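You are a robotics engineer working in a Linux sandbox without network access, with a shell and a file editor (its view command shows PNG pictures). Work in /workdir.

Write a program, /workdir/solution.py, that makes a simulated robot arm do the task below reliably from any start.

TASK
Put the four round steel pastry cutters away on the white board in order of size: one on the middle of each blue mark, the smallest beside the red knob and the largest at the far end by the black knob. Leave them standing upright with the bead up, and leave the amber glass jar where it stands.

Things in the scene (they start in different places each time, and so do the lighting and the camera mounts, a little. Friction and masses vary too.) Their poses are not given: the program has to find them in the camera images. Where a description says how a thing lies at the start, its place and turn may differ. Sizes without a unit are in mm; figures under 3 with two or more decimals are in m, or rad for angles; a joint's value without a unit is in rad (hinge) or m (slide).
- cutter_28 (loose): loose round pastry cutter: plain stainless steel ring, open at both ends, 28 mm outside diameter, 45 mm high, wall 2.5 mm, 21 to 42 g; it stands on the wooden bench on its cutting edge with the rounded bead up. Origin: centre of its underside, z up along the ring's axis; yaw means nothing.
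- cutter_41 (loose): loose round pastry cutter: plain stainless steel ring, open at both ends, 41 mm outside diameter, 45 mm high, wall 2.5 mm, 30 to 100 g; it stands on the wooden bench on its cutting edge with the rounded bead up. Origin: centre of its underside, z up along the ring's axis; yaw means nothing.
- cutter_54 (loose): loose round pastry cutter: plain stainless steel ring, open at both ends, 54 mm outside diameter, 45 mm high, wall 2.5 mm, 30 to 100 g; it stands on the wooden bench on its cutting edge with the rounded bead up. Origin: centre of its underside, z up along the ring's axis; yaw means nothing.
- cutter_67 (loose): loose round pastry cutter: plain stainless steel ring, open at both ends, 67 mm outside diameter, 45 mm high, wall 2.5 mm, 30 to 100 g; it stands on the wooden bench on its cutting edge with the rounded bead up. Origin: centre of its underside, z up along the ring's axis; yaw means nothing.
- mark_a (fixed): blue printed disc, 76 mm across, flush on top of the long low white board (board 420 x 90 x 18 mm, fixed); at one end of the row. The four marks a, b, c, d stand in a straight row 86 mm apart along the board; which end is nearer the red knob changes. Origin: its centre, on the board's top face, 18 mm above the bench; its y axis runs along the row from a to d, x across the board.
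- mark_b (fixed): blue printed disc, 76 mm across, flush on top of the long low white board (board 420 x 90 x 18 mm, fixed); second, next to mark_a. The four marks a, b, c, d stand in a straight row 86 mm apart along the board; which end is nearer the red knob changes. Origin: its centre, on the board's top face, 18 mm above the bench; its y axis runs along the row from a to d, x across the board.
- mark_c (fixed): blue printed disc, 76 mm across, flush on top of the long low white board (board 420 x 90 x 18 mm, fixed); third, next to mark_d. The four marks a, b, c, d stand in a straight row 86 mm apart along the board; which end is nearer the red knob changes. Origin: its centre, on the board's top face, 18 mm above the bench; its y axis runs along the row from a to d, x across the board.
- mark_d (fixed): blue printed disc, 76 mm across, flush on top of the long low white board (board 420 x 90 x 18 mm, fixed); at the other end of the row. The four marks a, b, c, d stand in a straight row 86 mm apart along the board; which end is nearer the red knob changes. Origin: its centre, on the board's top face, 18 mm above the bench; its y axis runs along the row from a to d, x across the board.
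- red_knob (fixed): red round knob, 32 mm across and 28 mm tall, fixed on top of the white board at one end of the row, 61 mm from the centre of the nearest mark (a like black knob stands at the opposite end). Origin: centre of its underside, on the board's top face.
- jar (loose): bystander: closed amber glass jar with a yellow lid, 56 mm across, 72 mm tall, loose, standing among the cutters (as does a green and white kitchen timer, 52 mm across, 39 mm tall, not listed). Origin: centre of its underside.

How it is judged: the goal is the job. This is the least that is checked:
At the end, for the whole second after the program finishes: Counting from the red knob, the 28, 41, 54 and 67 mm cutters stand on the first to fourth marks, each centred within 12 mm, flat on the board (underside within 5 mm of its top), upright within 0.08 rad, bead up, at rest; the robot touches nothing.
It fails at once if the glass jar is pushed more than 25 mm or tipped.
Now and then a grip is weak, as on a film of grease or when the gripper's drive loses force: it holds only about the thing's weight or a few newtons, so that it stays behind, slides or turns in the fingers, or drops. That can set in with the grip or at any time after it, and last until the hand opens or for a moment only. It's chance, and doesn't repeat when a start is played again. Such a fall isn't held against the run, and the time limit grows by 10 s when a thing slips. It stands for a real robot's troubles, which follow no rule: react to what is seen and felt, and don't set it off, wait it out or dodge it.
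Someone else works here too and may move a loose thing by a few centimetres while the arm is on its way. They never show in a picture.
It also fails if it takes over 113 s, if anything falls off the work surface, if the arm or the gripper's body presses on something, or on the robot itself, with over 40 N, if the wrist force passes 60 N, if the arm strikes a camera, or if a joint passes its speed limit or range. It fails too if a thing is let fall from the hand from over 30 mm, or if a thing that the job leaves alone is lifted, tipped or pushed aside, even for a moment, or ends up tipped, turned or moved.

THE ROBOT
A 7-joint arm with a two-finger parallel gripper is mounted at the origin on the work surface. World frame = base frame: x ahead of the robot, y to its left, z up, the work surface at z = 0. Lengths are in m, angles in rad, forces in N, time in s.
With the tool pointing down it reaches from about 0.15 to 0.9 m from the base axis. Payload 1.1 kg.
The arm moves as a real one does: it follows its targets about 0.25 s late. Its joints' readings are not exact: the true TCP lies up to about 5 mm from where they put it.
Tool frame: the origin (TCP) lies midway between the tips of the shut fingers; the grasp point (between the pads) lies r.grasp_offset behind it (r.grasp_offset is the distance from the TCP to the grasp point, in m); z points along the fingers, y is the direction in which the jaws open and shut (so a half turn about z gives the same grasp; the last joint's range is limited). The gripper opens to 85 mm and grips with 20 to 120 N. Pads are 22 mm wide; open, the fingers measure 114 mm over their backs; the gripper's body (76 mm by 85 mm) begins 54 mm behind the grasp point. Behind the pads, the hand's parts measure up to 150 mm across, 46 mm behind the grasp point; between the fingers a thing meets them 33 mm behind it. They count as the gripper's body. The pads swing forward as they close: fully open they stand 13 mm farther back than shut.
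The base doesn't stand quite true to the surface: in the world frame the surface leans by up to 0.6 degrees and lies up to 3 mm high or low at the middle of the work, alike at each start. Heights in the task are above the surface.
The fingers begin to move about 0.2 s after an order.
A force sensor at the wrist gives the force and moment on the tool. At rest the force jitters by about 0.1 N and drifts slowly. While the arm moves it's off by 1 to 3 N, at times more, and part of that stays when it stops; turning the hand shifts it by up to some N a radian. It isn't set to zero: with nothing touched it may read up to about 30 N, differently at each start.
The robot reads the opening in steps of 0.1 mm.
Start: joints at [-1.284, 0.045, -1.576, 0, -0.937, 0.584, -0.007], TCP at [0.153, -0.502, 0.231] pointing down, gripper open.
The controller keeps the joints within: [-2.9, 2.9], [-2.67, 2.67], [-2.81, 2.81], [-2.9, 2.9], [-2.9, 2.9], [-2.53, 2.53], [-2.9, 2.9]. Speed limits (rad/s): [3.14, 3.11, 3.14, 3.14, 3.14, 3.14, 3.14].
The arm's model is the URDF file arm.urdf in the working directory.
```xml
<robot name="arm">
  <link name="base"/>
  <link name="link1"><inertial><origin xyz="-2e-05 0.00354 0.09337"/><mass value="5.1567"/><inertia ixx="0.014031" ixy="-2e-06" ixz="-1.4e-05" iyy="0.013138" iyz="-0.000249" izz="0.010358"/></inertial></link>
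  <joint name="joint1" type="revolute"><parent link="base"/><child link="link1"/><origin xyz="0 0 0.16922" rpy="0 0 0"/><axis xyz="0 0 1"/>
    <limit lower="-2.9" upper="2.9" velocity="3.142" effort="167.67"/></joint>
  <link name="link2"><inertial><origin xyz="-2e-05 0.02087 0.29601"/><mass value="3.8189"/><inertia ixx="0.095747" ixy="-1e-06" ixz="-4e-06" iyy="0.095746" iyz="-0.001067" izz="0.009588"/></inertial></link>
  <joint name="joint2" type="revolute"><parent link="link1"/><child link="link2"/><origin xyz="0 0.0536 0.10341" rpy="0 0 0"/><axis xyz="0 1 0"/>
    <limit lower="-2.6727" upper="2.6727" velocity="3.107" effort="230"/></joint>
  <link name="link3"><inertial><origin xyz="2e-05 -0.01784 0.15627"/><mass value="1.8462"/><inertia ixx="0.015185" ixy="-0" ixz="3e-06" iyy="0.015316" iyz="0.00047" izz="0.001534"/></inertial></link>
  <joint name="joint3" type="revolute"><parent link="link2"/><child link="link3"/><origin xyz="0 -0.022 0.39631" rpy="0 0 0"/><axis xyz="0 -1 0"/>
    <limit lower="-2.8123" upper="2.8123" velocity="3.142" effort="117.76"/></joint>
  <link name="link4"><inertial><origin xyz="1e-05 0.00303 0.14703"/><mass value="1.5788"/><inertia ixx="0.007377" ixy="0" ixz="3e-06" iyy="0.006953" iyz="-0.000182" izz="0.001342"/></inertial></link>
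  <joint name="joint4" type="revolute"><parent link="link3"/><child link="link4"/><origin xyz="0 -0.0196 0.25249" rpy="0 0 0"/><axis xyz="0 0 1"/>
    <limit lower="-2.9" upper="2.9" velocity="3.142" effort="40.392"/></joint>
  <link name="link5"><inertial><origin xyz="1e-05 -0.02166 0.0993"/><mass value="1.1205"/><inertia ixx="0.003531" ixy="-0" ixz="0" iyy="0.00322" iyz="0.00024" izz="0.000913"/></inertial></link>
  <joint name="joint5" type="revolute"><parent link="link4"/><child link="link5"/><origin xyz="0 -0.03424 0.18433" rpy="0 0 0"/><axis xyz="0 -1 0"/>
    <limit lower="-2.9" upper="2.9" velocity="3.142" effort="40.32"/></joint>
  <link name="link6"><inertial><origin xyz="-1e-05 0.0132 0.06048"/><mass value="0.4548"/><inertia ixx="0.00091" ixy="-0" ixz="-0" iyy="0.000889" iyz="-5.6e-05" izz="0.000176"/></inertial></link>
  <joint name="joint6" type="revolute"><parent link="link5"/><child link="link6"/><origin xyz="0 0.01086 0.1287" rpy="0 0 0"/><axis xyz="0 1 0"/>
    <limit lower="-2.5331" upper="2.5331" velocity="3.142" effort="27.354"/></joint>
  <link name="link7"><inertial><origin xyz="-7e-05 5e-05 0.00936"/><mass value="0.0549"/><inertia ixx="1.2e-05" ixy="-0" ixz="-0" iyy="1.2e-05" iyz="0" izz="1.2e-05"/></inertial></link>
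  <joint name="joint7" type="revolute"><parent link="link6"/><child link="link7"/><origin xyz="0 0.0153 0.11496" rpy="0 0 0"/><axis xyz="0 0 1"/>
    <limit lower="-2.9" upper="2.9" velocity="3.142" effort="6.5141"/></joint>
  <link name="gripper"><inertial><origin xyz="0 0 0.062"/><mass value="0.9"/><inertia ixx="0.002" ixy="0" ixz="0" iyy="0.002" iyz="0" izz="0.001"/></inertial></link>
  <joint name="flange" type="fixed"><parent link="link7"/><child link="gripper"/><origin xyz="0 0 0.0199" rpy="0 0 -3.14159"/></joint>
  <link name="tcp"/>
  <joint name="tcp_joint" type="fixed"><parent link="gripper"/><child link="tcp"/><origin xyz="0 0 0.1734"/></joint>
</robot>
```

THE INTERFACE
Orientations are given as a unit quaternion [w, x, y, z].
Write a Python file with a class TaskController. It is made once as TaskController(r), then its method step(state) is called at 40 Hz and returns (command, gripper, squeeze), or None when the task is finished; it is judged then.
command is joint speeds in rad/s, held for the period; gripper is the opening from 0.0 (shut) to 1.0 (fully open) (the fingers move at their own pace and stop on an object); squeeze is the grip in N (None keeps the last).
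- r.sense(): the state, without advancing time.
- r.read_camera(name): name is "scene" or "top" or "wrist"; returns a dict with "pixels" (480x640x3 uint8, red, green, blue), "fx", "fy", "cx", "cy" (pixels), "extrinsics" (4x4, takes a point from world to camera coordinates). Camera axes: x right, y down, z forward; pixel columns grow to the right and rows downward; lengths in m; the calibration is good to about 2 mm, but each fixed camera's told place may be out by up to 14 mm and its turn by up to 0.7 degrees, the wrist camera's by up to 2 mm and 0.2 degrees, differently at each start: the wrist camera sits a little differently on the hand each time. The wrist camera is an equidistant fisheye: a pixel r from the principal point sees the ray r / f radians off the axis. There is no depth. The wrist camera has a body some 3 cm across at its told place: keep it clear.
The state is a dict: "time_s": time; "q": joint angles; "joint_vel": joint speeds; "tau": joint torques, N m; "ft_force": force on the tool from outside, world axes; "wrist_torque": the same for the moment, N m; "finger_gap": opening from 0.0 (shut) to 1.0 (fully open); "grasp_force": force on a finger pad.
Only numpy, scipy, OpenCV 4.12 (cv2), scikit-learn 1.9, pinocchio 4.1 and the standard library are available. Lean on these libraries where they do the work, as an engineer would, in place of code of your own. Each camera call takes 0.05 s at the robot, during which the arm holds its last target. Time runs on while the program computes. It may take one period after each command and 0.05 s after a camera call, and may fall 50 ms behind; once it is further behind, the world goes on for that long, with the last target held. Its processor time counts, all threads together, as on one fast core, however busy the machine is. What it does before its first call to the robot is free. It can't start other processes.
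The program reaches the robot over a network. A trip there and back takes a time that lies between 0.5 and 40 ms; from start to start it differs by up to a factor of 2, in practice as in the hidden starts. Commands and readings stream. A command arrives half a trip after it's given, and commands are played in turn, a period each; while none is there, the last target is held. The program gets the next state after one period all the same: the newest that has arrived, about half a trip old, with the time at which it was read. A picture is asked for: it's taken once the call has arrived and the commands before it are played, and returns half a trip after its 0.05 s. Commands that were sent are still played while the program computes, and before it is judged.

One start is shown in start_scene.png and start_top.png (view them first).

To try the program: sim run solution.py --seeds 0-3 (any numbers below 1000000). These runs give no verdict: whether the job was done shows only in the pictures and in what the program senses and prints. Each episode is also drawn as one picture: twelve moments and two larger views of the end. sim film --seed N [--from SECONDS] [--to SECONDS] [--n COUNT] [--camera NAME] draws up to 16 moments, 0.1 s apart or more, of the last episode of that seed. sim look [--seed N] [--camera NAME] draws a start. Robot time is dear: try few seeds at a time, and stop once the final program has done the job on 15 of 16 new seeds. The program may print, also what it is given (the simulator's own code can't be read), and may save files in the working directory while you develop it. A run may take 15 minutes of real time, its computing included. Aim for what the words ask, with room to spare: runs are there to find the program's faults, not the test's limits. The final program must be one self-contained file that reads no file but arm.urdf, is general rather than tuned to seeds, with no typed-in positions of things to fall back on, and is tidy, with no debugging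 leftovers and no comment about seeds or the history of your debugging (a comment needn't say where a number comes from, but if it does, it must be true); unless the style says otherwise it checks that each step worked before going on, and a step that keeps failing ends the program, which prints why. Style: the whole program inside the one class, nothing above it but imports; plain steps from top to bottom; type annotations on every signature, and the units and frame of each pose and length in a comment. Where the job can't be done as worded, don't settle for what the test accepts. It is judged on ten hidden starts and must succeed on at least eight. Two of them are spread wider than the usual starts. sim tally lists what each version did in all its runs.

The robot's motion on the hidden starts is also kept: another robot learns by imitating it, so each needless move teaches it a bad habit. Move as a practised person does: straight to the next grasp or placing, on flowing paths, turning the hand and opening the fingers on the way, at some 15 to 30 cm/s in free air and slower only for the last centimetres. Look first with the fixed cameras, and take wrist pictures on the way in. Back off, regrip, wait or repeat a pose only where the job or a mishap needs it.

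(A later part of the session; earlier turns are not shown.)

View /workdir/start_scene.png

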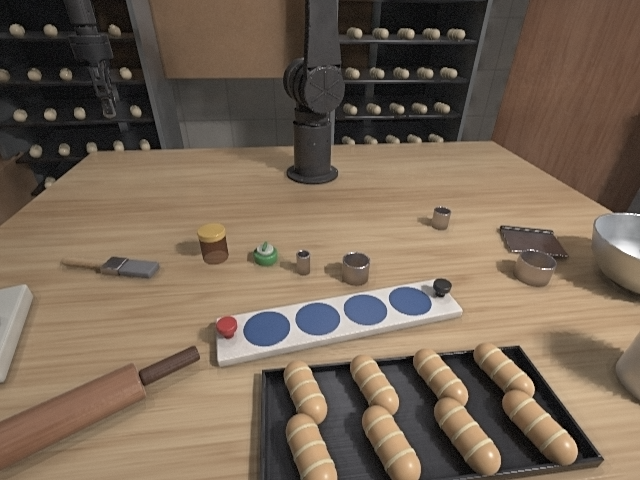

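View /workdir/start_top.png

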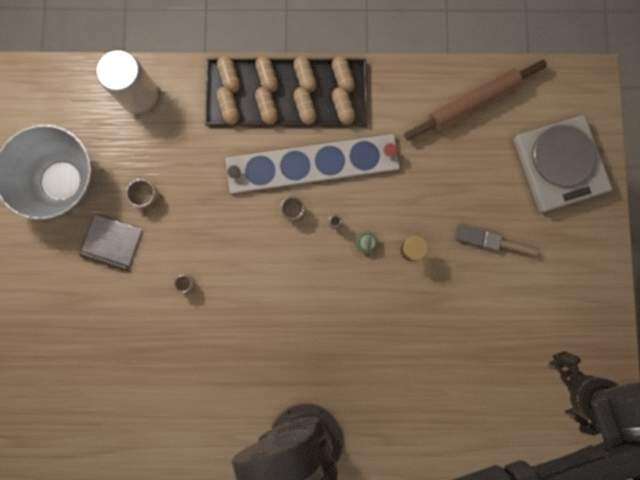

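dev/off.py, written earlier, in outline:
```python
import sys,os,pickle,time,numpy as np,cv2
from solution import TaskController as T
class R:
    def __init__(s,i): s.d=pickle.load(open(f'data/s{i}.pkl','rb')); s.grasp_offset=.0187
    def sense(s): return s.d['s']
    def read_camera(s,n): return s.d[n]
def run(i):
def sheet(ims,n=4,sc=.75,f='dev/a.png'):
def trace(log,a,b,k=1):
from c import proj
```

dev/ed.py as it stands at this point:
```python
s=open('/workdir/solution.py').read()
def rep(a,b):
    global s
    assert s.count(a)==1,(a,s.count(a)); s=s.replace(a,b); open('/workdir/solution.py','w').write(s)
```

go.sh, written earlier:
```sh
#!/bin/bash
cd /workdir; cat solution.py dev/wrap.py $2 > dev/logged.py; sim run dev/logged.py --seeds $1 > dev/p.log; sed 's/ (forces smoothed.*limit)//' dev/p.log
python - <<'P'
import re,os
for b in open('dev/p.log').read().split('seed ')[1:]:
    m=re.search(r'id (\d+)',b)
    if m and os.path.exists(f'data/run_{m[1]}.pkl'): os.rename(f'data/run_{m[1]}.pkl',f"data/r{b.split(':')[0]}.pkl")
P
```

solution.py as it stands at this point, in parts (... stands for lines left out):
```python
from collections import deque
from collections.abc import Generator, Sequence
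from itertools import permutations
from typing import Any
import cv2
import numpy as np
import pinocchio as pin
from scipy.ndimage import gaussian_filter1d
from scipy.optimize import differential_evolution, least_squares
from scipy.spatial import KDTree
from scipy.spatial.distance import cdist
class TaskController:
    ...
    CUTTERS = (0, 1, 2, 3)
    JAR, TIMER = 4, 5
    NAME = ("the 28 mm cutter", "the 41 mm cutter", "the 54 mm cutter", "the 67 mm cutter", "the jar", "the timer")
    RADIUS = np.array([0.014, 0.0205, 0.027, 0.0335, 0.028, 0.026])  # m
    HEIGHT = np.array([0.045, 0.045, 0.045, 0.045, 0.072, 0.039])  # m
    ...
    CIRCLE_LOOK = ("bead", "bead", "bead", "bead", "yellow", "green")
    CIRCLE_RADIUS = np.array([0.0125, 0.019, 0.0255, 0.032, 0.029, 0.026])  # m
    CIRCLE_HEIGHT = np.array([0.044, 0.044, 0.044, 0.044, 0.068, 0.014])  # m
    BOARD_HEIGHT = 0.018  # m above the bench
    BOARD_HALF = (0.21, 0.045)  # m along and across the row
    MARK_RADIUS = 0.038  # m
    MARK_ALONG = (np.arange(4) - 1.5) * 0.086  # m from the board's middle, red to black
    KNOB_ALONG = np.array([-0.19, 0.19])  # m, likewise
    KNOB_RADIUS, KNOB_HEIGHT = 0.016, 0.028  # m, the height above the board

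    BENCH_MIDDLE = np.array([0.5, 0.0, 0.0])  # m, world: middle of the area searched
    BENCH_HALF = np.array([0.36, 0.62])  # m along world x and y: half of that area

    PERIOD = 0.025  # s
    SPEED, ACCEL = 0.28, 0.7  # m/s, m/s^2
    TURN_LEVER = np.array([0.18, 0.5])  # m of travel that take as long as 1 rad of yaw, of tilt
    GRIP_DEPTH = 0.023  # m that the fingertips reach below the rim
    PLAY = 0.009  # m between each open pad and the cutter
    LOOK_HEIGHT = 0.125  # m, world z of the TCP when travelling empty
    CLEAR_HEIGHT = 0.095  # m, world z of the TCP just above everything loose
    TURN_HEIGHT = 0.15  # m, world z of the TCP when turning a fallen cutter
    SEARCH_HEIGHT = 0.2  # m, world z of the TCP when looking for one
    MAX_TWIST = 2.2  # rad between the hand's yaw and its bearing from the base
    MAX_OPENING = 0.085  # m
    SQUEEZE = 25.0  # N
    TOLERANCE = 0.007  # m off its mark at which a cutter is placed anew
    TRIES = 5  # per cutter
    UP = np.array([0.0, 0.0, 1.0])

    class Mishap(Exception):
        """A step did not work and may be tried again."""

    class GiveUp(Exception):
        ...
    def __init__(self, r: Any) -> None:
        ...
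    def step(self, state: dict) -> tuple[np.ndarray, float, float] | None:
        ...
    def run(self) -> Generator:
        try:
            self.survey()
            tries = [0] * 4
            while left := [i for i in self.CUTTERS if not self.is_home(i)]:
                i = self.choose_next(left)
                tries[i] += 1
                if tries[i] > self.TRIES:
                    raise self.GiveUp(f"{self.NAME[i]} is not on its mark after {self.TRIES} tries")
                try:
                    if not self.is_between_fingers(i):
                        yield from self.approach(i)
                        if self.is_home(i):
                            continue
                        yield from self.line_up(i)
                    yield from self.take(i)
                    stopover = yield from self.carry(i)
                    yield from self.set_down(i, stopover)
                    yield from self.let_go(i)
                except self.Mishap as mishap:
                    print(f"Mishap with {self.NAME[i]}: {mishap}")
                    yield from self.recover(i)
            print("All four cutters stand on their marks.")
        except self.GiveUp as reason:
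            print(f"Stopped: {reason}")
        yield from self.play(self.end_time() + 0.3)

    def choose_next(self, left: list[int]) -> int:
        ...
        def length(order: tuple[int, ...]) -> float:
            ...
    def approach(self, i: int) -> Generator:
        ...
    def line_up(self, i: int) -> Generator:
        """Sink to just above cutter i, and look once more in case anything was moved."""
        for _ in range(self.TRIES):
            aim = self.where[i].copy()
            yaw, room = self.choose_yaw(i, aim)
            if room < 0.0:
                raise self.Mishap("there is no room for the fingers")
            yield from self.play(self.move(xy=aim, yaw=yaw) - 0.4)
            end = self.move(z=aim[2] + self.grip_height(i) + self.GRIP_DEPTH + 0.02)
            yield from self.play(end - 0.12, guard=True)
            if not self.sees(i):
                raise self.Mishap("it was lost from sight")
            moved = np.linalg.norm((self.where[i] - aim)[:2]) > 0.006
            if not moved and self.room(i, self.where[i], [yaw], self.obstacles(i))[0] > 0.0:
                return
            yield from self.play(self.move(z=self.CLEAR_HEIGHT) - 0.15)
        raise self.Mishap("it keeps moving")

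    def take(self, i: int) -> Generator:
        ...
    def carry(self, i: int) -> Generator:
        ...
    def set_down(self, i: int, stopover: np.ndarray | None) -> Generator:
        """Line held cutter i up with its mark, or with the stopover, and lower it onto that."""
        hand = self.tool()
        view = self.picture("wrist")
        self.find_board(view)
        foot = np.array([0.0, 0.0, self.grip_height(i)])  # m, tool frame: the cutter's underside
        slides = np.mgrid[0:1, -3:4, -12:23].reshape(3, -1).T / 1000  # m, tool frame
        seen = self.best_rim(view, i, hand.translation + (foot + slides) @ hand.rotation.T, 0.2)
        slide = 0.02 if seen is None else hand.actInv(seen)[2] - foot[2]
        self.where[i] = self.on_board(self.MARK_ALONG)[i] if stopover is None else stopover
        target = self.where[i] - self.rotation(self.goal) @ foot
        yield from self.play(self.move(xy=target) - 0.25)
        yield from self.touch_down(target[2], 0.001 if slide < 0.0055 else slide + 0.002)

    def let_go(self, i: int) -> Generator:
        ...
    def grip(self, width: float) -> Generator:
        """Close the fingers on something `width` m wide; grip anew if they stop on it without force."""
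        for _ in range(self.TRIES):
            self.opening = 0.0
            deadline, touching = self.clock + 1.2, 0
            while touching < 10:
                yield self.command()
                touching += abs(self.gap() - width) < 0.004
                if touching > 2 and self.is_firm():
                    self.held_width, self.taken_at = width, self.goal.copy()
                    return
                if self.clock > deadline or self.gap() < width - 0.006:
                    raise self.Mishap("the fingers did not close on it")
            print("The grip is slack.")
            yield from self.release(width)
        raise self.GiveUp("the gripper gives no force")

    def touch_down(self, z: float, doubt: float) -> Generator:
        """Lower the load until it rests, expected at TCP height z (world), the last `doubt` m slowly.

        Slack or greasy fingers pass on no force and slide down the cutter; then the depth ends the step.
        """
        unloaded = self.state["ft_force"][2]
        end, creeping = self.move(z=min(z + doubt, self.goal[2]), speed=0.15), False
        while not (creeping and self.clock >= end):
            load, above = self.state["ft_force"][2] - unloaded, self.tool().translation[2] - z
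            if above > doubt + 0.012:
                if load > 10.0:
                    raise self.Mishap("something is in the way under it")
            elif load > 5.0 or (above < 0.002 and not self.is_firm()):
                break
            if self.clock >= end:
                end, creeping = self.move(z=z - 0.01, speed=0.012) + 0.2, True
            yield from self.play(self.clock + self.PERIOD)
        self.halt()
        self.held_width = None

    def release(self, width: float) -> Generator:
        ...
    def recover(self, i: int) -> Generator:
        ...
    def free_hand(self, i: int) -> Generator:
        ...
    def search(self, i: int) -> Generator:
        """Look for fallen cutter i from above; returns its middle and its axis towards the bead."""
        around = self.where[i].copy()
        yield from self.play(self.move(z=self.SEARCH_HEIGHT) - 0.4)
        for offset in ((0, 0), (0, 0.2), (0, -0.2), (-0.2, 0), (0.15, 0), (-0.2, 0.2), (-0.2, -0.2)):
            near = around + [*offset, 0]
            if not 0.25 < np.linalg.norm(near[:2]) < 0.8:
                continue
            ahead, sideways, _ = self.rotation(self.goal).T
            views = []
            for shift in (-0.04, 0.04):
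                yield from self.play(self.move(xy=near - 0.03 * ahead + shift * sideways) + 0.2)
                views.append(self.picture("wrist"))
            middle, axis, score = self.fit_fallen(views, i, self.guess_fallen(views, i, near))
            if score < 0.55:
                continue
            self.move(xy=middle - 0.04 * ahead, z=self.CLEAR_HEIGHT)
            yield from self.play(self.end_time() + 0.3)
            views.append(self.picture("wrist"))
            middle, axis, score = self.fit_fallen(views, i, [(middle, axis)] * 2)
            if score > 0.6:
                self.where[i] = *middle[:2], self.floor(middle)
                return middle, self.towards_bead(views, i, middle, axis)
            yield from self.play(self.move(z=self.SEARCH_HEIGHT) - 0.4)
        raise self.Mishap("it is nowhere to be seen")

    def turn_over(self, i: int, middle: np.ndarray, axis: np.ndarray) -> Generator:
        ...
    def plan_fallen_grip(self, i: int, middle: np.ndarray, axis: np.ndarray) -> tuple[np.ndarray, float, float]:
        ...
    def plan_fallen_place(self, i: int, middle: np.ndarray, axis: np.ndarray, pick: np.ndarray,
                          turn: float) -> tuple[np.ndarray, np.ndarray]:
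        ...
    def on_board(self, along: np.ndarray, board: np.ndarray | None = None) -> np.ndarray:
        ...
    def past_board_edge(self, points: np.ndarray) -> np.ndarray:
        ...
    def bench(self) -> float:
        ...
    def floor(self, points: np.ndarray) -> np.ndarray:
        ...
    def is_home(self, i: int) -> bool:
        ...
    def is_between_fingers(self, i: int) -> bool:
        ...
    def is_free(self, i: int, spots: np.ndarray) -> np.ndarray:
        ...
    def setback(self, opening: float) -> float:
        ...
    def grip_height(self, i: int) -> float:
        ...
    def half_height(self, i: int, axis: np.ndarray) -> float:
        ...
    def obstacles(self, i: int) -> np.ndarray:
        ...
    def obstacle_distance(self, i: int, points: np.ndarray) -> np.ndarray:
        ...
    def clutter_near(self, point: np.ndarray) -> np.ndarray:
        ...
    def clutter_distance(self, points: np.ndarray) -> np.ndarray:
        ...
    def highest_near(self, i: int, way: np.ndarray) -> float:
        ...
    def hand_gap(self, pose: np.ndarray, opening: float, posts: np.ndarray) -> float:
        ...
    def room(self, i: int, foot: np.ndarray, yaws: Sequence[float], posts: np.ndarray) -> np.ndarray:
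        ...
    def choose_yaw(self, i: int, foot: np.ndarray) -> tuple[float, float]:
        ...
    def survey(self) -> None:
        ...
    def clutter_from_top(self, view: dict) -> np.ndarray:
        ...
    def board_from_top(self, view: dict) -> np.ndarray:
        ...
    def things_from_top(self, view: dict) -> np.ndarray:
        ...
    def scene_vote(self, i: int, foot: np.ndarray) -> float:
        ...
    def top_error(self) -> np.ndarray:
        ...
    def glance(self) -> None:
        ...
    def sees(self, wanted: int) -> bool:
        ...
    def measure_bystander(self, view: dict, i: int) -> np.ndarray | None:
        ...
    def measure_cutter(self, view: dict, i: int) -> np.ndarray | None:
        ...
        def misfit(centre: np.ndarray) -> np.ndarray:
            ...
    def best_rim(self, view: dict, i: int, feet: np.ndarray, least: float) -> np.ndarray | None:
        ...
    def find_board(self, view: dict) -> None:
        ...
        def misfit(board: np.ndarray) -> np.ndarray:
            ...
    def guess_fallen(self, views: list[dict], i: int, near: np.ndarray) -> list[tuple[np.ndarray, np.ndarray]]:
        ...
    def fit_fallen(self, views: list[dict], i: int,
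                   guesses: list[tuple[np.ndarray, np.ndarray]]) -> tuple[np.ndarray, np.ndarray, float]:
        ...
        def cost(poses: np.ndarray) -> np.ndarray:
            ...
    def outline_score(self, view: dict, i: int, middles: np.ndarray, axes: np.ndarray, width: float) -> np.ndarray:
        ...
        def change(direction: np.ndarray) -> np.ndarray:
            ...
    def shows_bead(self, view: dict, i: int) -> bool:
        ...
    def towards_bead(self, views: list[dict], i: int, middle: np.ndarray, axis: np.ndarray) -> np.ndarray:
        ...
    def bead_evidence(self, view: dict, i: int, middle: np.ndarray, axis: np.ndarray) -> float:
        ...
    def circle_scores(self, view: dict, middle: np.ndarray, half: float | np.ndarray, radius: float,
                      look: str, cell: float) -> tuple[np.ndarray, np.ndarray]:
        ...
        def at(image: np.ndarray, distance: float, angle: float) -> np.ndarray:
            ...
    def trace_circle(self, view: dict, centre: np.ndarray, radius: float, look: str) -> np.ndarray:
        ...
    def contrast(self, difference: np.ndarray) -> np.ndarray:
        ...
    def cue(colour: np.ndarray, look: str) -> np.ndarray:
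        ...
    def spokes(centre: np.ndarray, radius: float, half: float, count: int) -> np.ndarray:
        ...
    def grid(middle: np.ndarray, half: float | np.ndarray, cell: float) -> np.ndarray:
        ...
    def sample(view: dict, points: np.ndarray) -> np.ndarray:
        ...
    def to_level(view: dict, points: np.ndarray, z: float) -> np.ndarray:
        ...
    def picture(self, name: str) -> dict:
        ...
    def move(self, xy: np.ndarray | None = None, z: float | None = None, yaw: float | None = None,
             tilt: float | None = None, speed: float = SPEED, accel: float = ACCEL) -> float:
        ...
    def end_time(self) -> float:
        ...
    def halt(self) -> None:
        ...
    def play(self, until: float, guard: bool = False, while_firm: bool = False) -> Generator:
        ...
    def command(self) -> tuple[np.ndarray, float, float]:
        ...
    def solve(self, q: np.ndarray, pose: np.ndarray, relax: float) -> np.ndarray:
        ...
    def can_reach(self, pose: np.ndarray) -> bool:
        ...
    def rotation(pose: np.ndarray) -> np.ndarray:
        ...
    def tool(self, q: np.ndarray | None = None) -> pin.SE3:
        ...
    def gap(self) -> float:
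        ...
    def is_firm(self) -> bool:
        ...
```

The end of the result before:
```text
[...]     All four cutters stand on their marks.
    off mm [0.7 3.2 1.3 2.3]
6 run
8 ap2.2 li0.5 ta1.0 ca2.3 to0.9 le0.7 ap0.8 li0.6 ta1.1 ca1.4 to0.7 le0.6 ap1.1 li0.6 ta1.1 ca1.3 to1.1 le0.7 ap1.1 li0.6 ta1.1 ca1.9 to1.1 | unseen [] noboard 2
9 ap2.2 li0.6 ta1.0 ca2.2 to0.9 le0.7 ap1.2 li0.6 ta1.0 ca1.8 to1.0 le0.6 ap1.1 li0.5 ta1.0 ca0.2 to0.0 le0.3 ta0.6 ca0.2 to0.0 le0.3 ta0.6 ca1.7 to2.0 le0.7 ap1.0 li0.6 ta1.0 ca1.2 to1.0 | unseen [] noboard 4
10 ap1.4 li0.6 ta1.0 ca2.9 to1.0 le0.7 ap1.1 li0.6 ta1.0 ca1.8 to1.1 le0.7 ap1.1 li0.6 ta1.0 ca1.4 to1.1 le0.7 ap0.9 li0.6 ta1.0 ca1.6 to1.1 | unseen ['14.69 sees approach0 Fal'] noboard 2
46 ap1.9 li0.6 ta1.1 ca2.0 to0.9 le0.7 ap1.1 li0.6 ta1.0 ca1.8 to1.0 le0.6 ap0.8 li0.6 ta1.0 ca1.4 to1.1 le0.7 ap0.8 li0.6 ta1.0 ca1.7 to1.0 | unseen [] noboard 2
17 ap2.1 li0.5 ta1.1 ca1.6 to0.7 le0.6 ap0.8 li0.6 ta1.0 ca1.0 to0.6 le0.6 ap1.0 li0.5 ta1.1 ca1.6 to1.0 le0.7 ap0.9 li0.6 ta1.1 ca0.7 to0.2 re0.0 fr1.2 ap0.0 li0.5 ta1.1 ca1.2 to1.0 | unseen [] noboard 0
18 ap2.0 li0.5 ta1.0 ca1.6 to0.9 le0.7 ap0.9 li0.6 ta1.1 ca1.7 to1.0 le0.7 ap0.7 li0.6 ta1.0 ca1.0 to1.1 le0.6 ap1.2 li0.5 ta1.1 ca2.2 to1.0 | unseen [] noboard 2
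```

```bash
cd /workdir/dev; python - <<'E'
from off import *
log,pics,ev=run(9); t=[float(e.split()[0]) for e in ev if e.endswith('carry1')][0]; trace(log,t-.1,t+1.7,2)
print(); log,pics,ev=run(17); trace(log,20.0,21,2); print([e for e in ev if 19<float(e.split()[0])<23])
print([e[:60] for e in run(18)[2] if 10<float(e.split()[0])<14])
o=[]
for s in (8,9,10,46,18):
    log,pics,ev=run(s)
    print(s,[e for e in ev if 'board' in e])
    for e in ev:
        if 'board' in e and 'False' in e: o+=[p['pixels'] for p in pics if p['name']=='wrist' and abs(p['t']-float(e.split()[0]))<.01]
sheet(o,6,.5)
E
```

View /workdir/dev/a.png

```text
16.48 take1        zc 21.3 z 23.3 dxy [ 0.5 -0.4] F [-0.2  0.3 -0.2] gap 49.5 gf 0.0
16.52 take1        zc 21.3 z 23.0 dxy [ 0.5 -0.4] F [-0.5  0.2 -0.2] gap 42.1 gf 0.0
16.57 carry1       zc 21.3 z 23.2 dxy [ 0.8 -0.5] F [-2.3  0.7 12.3] gap 40.4 gf 25.3
16.62 carry1       zc 21.9 z 23.2 dxy [ 0.8 -0.5] F [-2.5  0.7 11.5] gap 40.4 gf 25.3
16.68 carry1       zc 24.3 z 23.2 dxy [ 0.9 -0.5] F [-2.6  0.8 11.6] gap 40.4 gf 25.3
16.73 carry1       zc 29.1 z 23.2 dxy [ 0.8 -0.5] F [-2.5  0.7 11.6] gap 40.4 gf 25.3
16.77 let_go1      zc 31.8 z 23.0 dxy [ 1.  -0.6] F [-0.3 -0.3  0.3] gap 40.4 gf 9.9
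16.93 let_go1      zc 23.7 z 23.4 dxy [ 0.7 -0.4] F [-0.1 -0.2 -0.8] gap 39.7 gf 2.3
16.98 let_go1      zc 23.0 z 24.2 dxy [-0.4  0.1] F [-0.5  0.  -0.7] gap 39.8 gf 2.0
17.02 let_go1      zc 23.0 z 25.0 dxy [-0.8  0.3] F [-0.5 -0.  -0. ] gap 39.8 gf 1.9
17.07 take1        zc 22.9 z 25.0 dxy [-0.9  0.3] F [-0.5  0.1 -0.3] gap 45.6 gf 0.0
17.18 take1        zc 22.0 z 25.1 dxy [-2.  0.] F [-0.2  0.1  0. ] gap 58.5 gf 0.0
17.23 take1        zc 21.9 z 25.1 dxy [-2.1  0. ] F [-0.4 -0.1 -0.1] gap 58.9 gf 0.0
17.27 take1        zc 21.9 z 25.1 dxy [-2.1  0.1] F [-0.5  0.1 -0.2] gap 59.0 gf 0.0
17.32 take1        zc 21.9 z 25.2 dxy [-1.8  0.2] F [-0.4 -0.1 -0.4] gap 59.0 gf 0.0
17.38 take1        zc 21.9 z 25.2 dxy [-1.4  0.2] F [-0.3  0.2 -0.1] gap 59.0 gf 0.0
17.43 take1        zc 21.9 z 25.0 dxy [-0.9  0.2] F [-0.3 -0.1  0. ] gap 59.0 gf 0.0
17.48 take1        zc 21.9 z 24.6 dxy [-0.6  0.2] F [-0.3  0.2  0.1] gap 59.0 gf 0.0
17.52 take1        zc 21.9 z 24.2 dxy [-0.3  0.1] F [-0.3 -0.1 -0.3] gap 53.2 gf 0.0
17.57 take1        zc 21.9 z 23.7 dxy [-0.1 -0. ] F [-0.3 -0.  -0.2] gap 45.9 gf 0.0
17.62 take1        zc 21.9 z 23.6 dxy [ 0.1 -0.1] F [-3.4  1.9 11. ] gap 39.3 gf 26.5
17.68 carry1       zc 22.1 z 23.7 dxy [ 0.6 -0.3] F [ 0.2 -0.4  0.2] gap 39.3 gf 25.3
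17.73 carry1       zc 23.5 z 23.6 dxy [ 0.7 -0.4] F [-1.5  1.   5.7] gap 39.3 gf 26.0
17.77 carry1       zc 27.0 z 23.6 dxy [ 0.8 -0.4] F [-1.3  0.6  5.1] gap 39.3 gf 25.9
17.82 carry1       zc 33.2 z 23.5 dxy [ 0.8 -0.4] F [-0.5  0.4  2.2] gap 39.3 gf 25.7
17.88 carry1       zc 42.0 z 23.5 dxy [ 0.8 -0.4] F [-0.4  0.2  0.1] gap 39.4 gf 20.2
17.98 let_go1      zc 37.5 z 24.9 dxy [ 1.3 -0.7] F [ 0.3  0.3 -1.3] gap 39.7 gf 5.7
18.08 let_go1      zc 25.3 z 31.3 dxy [ 0.6 -0.3] F [-0.6 -0.1 -0.6] gap 39.7 gf 5.5
18.13 let_go1      zc 23.6 z 34.5 dxy [ 1.2 -0.6] F [-1.  -0.  -0.1] gap 39.7 gf 5.5
18.18 let_go1      zc 23.6 z 35.9 dxy [ 1.7 -0.9] F [-0.   0.1  1.2] gap 42.0 gf 0.0

20.02 carry3       zc 35.7 z 17.5 dxy [1.3 0. ] F [-3.2  0.8 24.7] gap 66.4 gf 24.3
20.07 carry3       zc 46.6 z 17.7 dxy [1.3 0. ] F [-0.6  0.5  7.4] gap 66.3 gf 25.8
20.12 carry3       zc 58.6 z 18.7 dxy [1.1 0.1] F [ 0.7  0.1 -1.5] gap 66.2 gf 28.2
20.17 carry3       zc 70.5 z 21.3 dxy [-0.9  0.3] F [ 0.8 -0.5 -2.4] gap 66.2 gf 28.2
20.22 carry3       zc 81.2 z 26.7 dxy [-4.1  1.1] F [ 0.1  0.2 -1.8] gap 66.2 gf 28.2
20.27 carry3       zc 89.8 z 35.0 dxy [-7.   2.6] F [ 0.3  0.6 -0.4] gap 66.2 gf 28.2
20.32 carry3       zc 95.7 z 45.4 dxy [-10.5   5.2] F [ 0.5 -0.1 -1.2] gap 66.2 gf 28.2
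20.37 carry3       zc 98.9 z 56.6 dxy [-15.7   8.9] F [ 0.5  0.5 -0.8] gap 64.7 gf 17.4
20.42 carry3       zc 100.1 z 67.4 dxy [-22.8  13.5] F [ 0.3 -1.  -0. ] gap 64.9 gf 13.0
20.52 touch_down   zc 95.4 z 84.7 dxy [-15.3  10. ] F [-0.3  0.4 -0.3] gap 65.0 gf 4.7
20.57 touch_down   zc 79.5 z 91.4 dxy [-9.9  7.3] F [ 0.4 -0.4  0.2] gap 65.0 gf 2.2
20.62 free_hand3   zc 71.6 z 96.0 dxy [-5.2  4.9] F [ 0.5 -0.5  1.8] gap 59.6 gf 0.0
20.72 free_hand3   zc 82.3 z 93.5 dxy [-1.7  2. ] F [-0.1 -0.4  0.6] gap 44.6 gf 0.0
20.77 free_hand3   zc 94.5 z 88.7 dxy [-1.3  1.3] F [ 0.6 -0.2  0.1] gap 36.9 gf 0.0
20.82 free_hand3   zc 96.0 z 84.7 dxy [-0.6  0.8] F [ 0.3 -0.3 -0.6] gap 28.9 gf 0.0
20.87 free_hand3   zc 96.0 z 83.2 dxy [-0.9  0.6] F [-0.3 -0.1 -0.8] gap 34.9 gf 0.0
20.92 free_hand3   zc 96.0 z 83.4 dxy [-0.9  0.5] F [-0.2 -0.1 -0.6] gap 42.2 gf 0.0
20.97 free_hand3   zc 96.0 z 84.6 dxy [-1.1  0.4] F [-0.2 -0.3 -0.2] gap 49.5 gf 0.0
['19.79 carry3', '20.44 set_down3', '20.44 board [ 0.6378 -0.0134  0.018   4.6409] True', '20.44 touch_down', '20.62 MISHAP it slipped from the fingers', '20.62 MISHAP it slipped from the fingers', '20.62 recover3', '20.62 free_hand3', '21.32 sees free_hand3 True {3: [0.4754, -0.0667, 0.0008], 5: [0.4005, -0.1905, 0.0]}', '21.80 sees free_hand3 True {3: [0.4756, -0.0667, 0.0007], 5: [0.4005, -0.1945, 0.0]}', '21.80 approach3', '21.80 sees approach3 True {3: [0.4756, -0.0666, 0.0007]}', '21.80 line_up3', '22.31 sees line_up3 True {3: [0.4757, -0.0665, 0.0005]}', '22.31 take3']
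['10.94 set_down3', '10.94 board [0.5738 0.0534 0.017  1.5105] True', '10.94 touch_down', '11.94 let_go3', '12.59 sees let_go3 True {2: [0.4723, 0.1611, -0.0002], 3: [0', '12.59 approach2', '13.24 sees approach2 True {2: [0.471, 0.1603, -0.0027], 3: [', '13.24 line_up2', '13.82 sees line_up2 True {2: [0.4735, 0.1589, -0.0016], 3: [', '13.82 take2']
8 ['2.16 board [ 0.6245  0.117   0.018  -1.5313] False', '2.68 board [ 0.6245  0.117   0.018  -1.5313] False', '6.03 board [ 0.6231  0.1233  0.0162 -1.5502] True', '11.38 board [ 0.6243  0.1215  0.0173 -1.5488] True', '16.72 board [ 0.6263  0.1223  0.0171 -1.548 ] True', '22.96 board [ 0.6247  0.1236  0.0162 -1.5472] True']
9 ['2.17 board [0.6725 0.0745 0.018  1.5177] False', '2.75 board [0.6725 0.0745 0.018  1.5177] False', '5.97 board [0.6583 0.0644 0.0174 1.5056] True', '12.23 board [0.664  0.0616 0.0181 1.5069] True', '16.77 board [0.664  0.0616 0.0181 1.5069] False', '17.90 board [0.664  0.0616 0.0181 1.5069] False', '20.46 board [0.6637 0.0642 0.0176 1.5097] True', '26.97 board [0.6634 0.0629 0.0185 1.5023] True']
10 ['1.40 board [0.614  0.0545 0.018  1.445 ] False', '1.98 board [0.614  0.0545 0.018  1.445 ] False', '5.92 board [0.6185 0.0467 0.0166 1.4298] True', '12.11 board [0.6193 0.0464 0.0167 1.4305] True', '18.00 board [0.6199 0.0463 0.0174 1.4318] True', '23.91 board [0.6195 0.0465 0.0165 1.4296] True']
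46 ['1.95 board [ 0.668  -0.0145  0.018   1.6316] False', '2.51 board [ 0.668  -0.0145  0.018   1.6316] False', '5.53 board [ 0.669  -0.0133  0.018   1.6108] True', '11.62 board [ 0.6706 -0.0134  0.0179  1.6107] True', '16.98 board [ 0.6689 -0.0136  0.0182  1.6106] True', '22.83 board [ 0.6693 -0.0136  0.0185  1.6108] True']
18 ['1.98 board [0.578  0.06   0.018  1.5239] False', '2.53 board [0.578  0.06   0.018  1.5239] False', '5.13 board [0.576  0.0532 0.0185 1.5103] True', '10.94 board [0.5738 0.0534 0.017  1.5105] True', '15.85 board [0.5748 0.0486 0.0179 1.5108] True', '22.61 board [0.5744 0.0499 0.0182 1.513 ] True']
```

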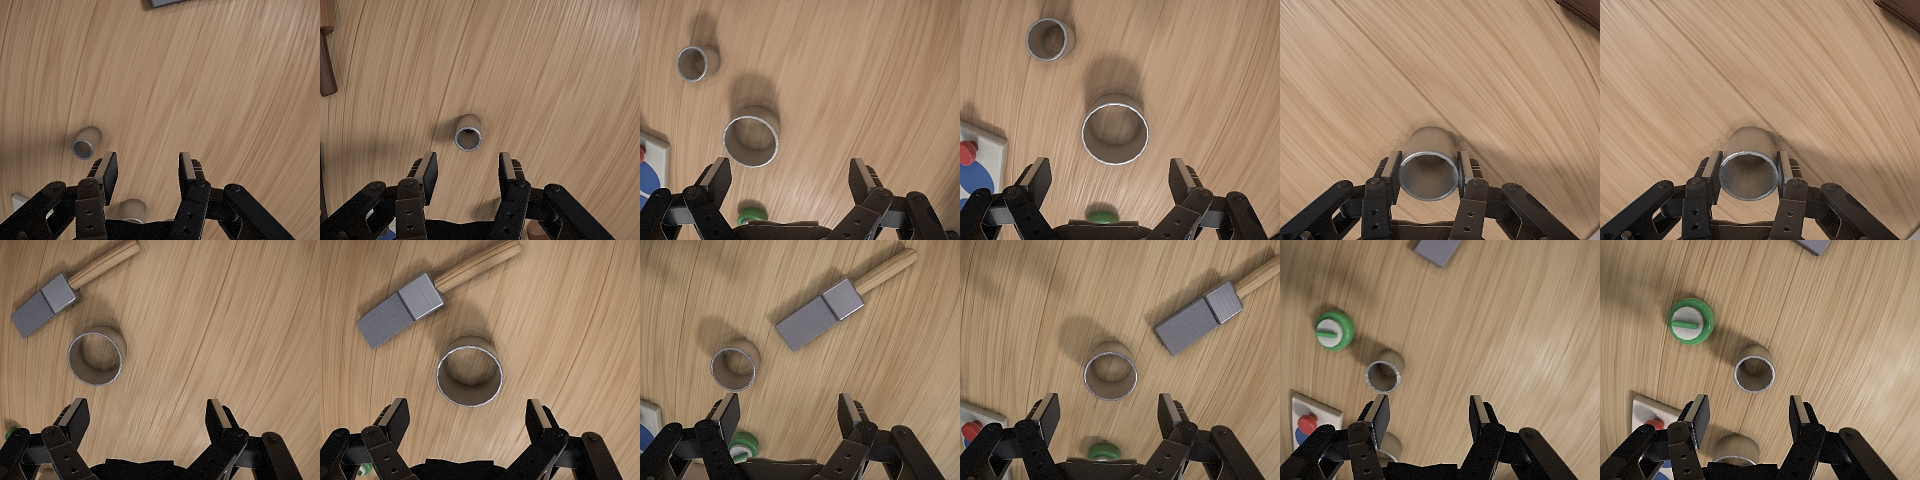

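```bash
cd /workdir/dev; python - <<'E'
from ed import rep
rep('''        unloaded = self.state["ft_force"][2]
''','''        unloaded, following = self.state["ft_force"][2], self.clock + self.LAG
''')
rep("(above < 0.002 and not self.is_firm())","(above < 0.002 and not self.is_firm() and self.clock > following)")
rep('''    SPEED, ACCEL =''','''    LAG = 0.3  # s by which the arm follows its commands, with a margin
    SPEED, ACCEL =''')
rep('''        yield from self.play(self.end_time() + 0.3)

''','''        yield from self.play(self.end_time() + self.LAG)

''')
rep('''        hand = self.tool()
        view = self.picture("wrist")
        self.find_board(view)
''','''        for _ in range(self.TRIES):
            hand, view = self.tool(), self.picture("wrist")
            self.find_board(view)
            if self.board_error is not None or stopover is not None:
                break
            yield from self.play(self.clock + 0.2)
        else:
            raise self.Mishap("the wrist camera does not see the marks")
''')
rep("TOLERANCE = 0.007","TOLERANCE = 0.008")
E
./go.sh 3,11,12 dev/drop2.py | grep -v -e drawn -e ' t='; ./go.sh 13 dev/drop3.py | grep -v -e drawn -e ' t='
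python - <<'E'
from off import *
log=run(46)[0]; t=np.array([l[0]['time_s'] for l in log]); x=np.array([l[2] for l in log]); v=np.linalg.norm(np.diff(x,axis=0),axis=1)/np.maximum(np.diff(t),.01)
im=np.full((400,1700,3),255,np.uint8)
for y in(.1,.2,.3): cv2.line(im,(0,int(390-y*1100)),(1700,int(390-y*1100)),(200,200,200))
for y,c in((v,(0,0,200)),(x[1:,2],(200,0,0)),(np.array([l[0]['finger_gap']*.085 for l in log[1:]]),(0,150,0))): cv2.polylines(im,[np.int32(np.c_[t[1:]*65,390-y*1100])],False,c,2)
cv2.imwrite('dev/a.png',im)
E
```

View /workdir/dev/a.png

```text
seed 3: ran (85.82 s, 8.39 s of it while the program computed)
  peaks: {'wrist_N': 15.62, 'joint_speed': 0.35}; upsets: ['cutter_28 was moved 25 mm at 1.5 s']
  printed:
    id 926438
      forced drop 0 4.8
    The grip on the 28 mm cutter went slack.
    Mishap with the 28 mm cutter: it slipped from the fingers
       fit [ 0.5242 -0.1655  0.0127] [-0.9932  0.1142 -0.021 ] 0.8465862842144377
       fit [ 0.524  -0.1657  0.0121] [-0.9926  0.1216 -0.0031] 0.8406199249062756
       plan [-0.9926  0.1216 -0.0031] [ 0.5251 -0.1659  0.0099 -0.1219 -0.4722] 0.028 1.5738489648839238
    Mishap with the 28 mm cutter: there is no free place to turn it
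       fit [ 0.5271 -0.1689  0.0141] [-0.992   0.1262 -0.0016] 0.8563474673541958
       fit [ 0.527  -0.1689  0.014 ] [-0.992   0.1264  0.0046] 0.8640306464642087
       plan [-0.992   0.1264  0.0046] [ 0.5281 -0.169   0.0118 -0.1268 -0.4699] 0.028 1.5661933833296933
    Mishap with the 28 mm cutter: there is no free place to turn it
       fit [ 0.5288 -0.1718  0.0141] [-0.9954  0.0959 -0.0028] 0.8494558231334103
       fit [ 0.5289 -0.1718  0.0148] [-0.9954  0.0954 -0.0063] 0.8525533872746873
       plan [-0.9954  0.0954 -0.0063] [ 0.53   -0.1719  0.0126 -0.0955 -0.4731] 0.028 1.5770585695512136
    Mishap with the 28 mm cutter: there is no free place to turn it
       fit [ 0.5316 -0.1747  0.0163] [-0.9946  0.0747  0.0724] 0.86515840983293
       fit [ 0.5315 -0.1747  0.0161] [-0.9951  0.0777  0.0616] 0.8604873708068416
       plan [ 0.9951 -0.0777 -0.0616] [ 0.5303 -0.1746  0.0139 -0.078   0.4897] 0.028 -1.632395300935834
    Mishap with the 28 mm cutter: there is no free place to turn it
       fit [ 0.5297 -0.1763  0.0148] [-0.995   0.0995 -0.0024] 0.8258836644518056
       fit [ 0.5295 -0.1763  0.0145] [-0.9944  0.1046 -0.0162] 0.8413108735523724
       plan [-0.9944  0.1046 -0.0162] [ 0.5306 -0.1764  0.0123 -0.1048 -0.4761] 0.028 1.5870283950556365
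    Mishap with the 28 mm cutter: there is no free place to turn it
       fit [ 0.5313 -0.179   0.0147] [-0.997   0.0776 -0.0011] 0.8647332032678581
       fit [ 0.5314 -0.179   0.0147] [-0.9966  0.0811 -0.0103] 0.8571767597204663
       plan [-0.9966  0.0811 -0.0103] [ 0.5325 -0.1791  0.0125 -0.0812 -0.4743] 0.028 1.5811136987463341
    Mishap with the 28 mm cutter: there is no free place to turn it
    Stopped: the 28 mm cutter could not be found and stood up
    off mm [109.  325.5 112.1 237.3]
seed 11: ran (88.14 s, 9.38 s of it while the program computed)
  peaks: {'wrist_N': 17.58, 'joint_speed': 0.41}
  printed:
    id 115534
      forced drop 1 5.6
    The grip on the 41 mm cutter went slack.
    Mishap with the 41 mm cutter: it slipped from the fingers
       fit [ 0.4983 -0.1135  0.0192] [ 0.9203  0.3911 -0.0073] 0.8002518338100189
       fit [ 0.4985 -0.1137  0.0203] [ 0.9185  0.3952 -0.0157] 0.8067828359175407
       plan [-0.9185 -0.3952  0.0157] [ 0.5024 -0.112   0.0118  0.4063 -0.4665] 0.041 1.5551266430173394
    Mishap with the 41 mm cutter: there is no free place to turn it
       fit [ 0.5021 -0.1166  0.0177] [0.9219 0.3874 0.0001] 0.8036889873610336
       fit [ 0.5024 -0.1163  0.0169] [0.9202 0.3913 0.0147] 0.7605627361767336
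       plan [-0.9202 -0.3913 -0.0147] [ 0.5063 -0.1146  0.0084  0.4021 -0.4757] 0.041 1.5855021090068995
    Mishap with the 41 mm cutter: there is no free place to turn it
       fit [ 0.5043 -0.1194  0.0168] [0.9256 0.3785 0.0011] 0.7950691682786353
       fit [ 0.5043 -0.1193  0.0171] [ 0.9254  0.3789 -0.0056] 0.7845310967433226
       plan [-0.9254 -0.3789  0.0056] [ 0.5083 -0.1176  0.0087  0.3886 -0.4696] 0.041 1.5652186295484136
    Mishap with the 41 mm cutter: there is no free place to turn it
       fit [ 0.5076 -0.1222  0.0191] [ 0.9271  0.3603 -0.1034] 0.7824742012666892
       fit [ 0.5066 -0.1223  0.0169] [ 0.935   0.3538 -0.0231] 0.7565476710000217
       plan [-0.935  -0.3538  0.0231] [ 0.5106 -0.1208  0.0084  0.3617 -0.4643] 0.041 1.5477441333960194
    Mishap with the 41 mm cutter: there is no free place to turn it
       fit [ 0.5085 -0.126   0.0176] [0.9504 0.311  0.0032] 0.797869371313631
       fit [ 0.509  -0.1253  0.0187] [0.9434 0.3308 0.0242] 0.7777256558663989
       plan [-0.9434 -0.3308 -0.0242] [ 0.5131 -0.1238  0.0103  0.3372 -0.4785] 0.041 1.59498678104374
    Mishap with the 41 mm cutter: there is no free place to turn it
       fit [ 0.5104 -0.1278  0.0185] [ 0.9456  0.3253 -0.0057] 0.7917301927785461
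       fit [ 0.5098 -0.1273  0.0151] [ 0.9464  0.3228 -0.014 ] 0.7706700605957545
       plan [-0.9464 -0.3228  0.014 ] [ 0.5138 -0.126   0.0067  0.3287 -0.467 ] 0.041 1.556824892607506
    Mishap with the 41 mm cutter: there is no free place to turn it
    Stopped: the 41 mm cutter could not be found and stood up
    off mm [519.1 279.1 273.2 176.6]
seed 12: ran (75.78 s, 2.41 s of it while the program computed)
  peaks: {'wrist_N': 15.81, 'joint_speed': 0.4}
  printed:
    id 106744
    The grip on the 28 mm cutter went slack.
      forced drop 0 6.9
    The grip on the 28 mm cutter went slack.
    Mishap with the 28 mm cutter: it slipped from the fingers
       fit [ 0.5371 -0.0291  0.0158] [-0.4492  0.8839  0.1304] 0.8208827481844831
       fit [ 0.5369 -0.0301  0.0148] [-0.4801  0.8758  0.0507] 0.8012390497234684
       plan [ 0.4801 -0.8758 -0.0507] [ 0.5364 -0.029   0.0126 -1.0693  0.4865] 0.028 -1.6215118273452318
    Mishap with the 28 mm cutter: there is no free place to turn it
       fit [ 0.537  -0.0299  0.0191] [-0.4718  0.8633  0.1794] 0.7882806301581197
       fit [ 0.5368 -0.0302  0.0138] [-0.4748  0.8801 -0.0042] 0.7799442087311509
       plan [ 0.4748 -0.8801  0.0042] [ 0.5363 -0.0292  0.0116 -1.076   0.47  ] 0.028 -1.5666097571064426
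      forced drop 1 48.8
    Mishap with the 41 mm cutter: it slipped from the fingers
    Mishap with the 41 mm cutter: the hand met something
    Mishap with the 41 mm cutter: the hand met something
    Mishap with the 41 mm cutter: the hand met something
    Mishap with the 41 mm cutter: the hand met something
    Stopped: the 41 mm cutter is not on its mark after 5 tries
    off mm [  4.4  28.3 213.1 410.4]
3 run
seed 13: ran (109.32 s, 12.49 s of it while the program computed)
  peaks: {'wrist_N': 23.21, 'joint_speed': 0.24}; upsets: ['cutter_28 was moved 32 mm at 5.5 s']
  printed:
    id 126758
      forced drop 1 24.6
    The grip on the 41 mm cutter went slack.
    Mishap with the 41 mm cutter: it slipped from the fingers
       fit [ 0.5352 -0.0352  0.0212] [-1.     -0.003   0.0082] 0.7349729171636525
       fit [ 0.5353 -0.035   0.0202] [-0.9998  0.02    0.0069] 0.7399689309605008
       plan [ 0.9998 -0.02   -0.0069] [ 0.531  -0.0349  0.0118 -0.02    0.4733] 0.041 -1.5776555921848714
    Mishap with the 41 mm cutter: there is no free place to turn it
       fit [ 0.5387 -0.0381  0.0209] [-0.9995  0.0044 -0.0298] 0.7387273637035915
       fit [ 0.5382 -0.0382  0.0213] [-0.9999 -0.0041  0.0149] 0.7387248228835354
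       plan [-0.9999 -0.0041  0.0149] [ 0.5424 -0.0382  0.0128  0.0041 -0.4668] 0.041 1.5559064784278298
    Mishap with the 41 mm cutter: there is no free place to turn it
       fit [ 0.541  -0.0417  0.0215] [-0.9998  0.0162 -0.015 ] 0.7267920690871672
       fit [ 0.5408 -0.0415  0.0206] [-1.     -0.0041 -0.0086] 0.7363158152639688
       plan [-1.     -0.0041 -0.0086] [ 0.5451 -0.0414  0.0122  0.0041 -0.4738] 0.041 1.5793736073517264
    Mishap with the 41 mm cutter: there is no free place to turn it
       fit [ 0.5437 -0.0431  0.0209] [ 0.9992 -0.0042  0.0401] 0.711045162189109
       fit [ 0.5433 -0.0432  0.0217] [0.9999 0.0169 0.0036] 0.7304947512491338
       plan [-0.9999 -0.0169 -0.0036] [ 0.5476 -0.0432  0.0133  0.0169 -0.4723] 0.041 1.5743614809300372
    Mishap with the 41 mm cutter: there is no free place to turn it
       fit [ 0.5455 -0.0464  0.0208] [ 0.9989  0.0361 -0.0283] 0.7277202001765439
       fit [ 0.5454 -0.0463  0.0204] [ 0.9994  0.0339 -0.0098] 0.738852122858598
       plan [-0.9994 -0.0339  0.0098] [ 0.5497 -0.0462  0.012   0.0339 -0.4683] 0.041 1.5609577682499365
    Mishap with the 41 mm cutter: there is no free place to turn it
       fit [ 0.5488 -0.0498  0.0221] [0.9984 0.0421 0.0376] 0.747165077902954
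       fit [ 0.5489 -0.0498  0.0225] [0.9979 0.05   0.0413] 0.7462400786385871
       plan [-0.9979 -0.05   -0.0413] [ 0.5533 -0.0496  0.0141  0.05   -0.4836] 0.041 1.6120854198523387
    Mishap with the 41 mm cutter: there is no free place to turn it
    Stopped: the 41 mm cutter could not be found and stood up
    off mm [ 2.3 73.9  5.8  2.2]
1 run
```

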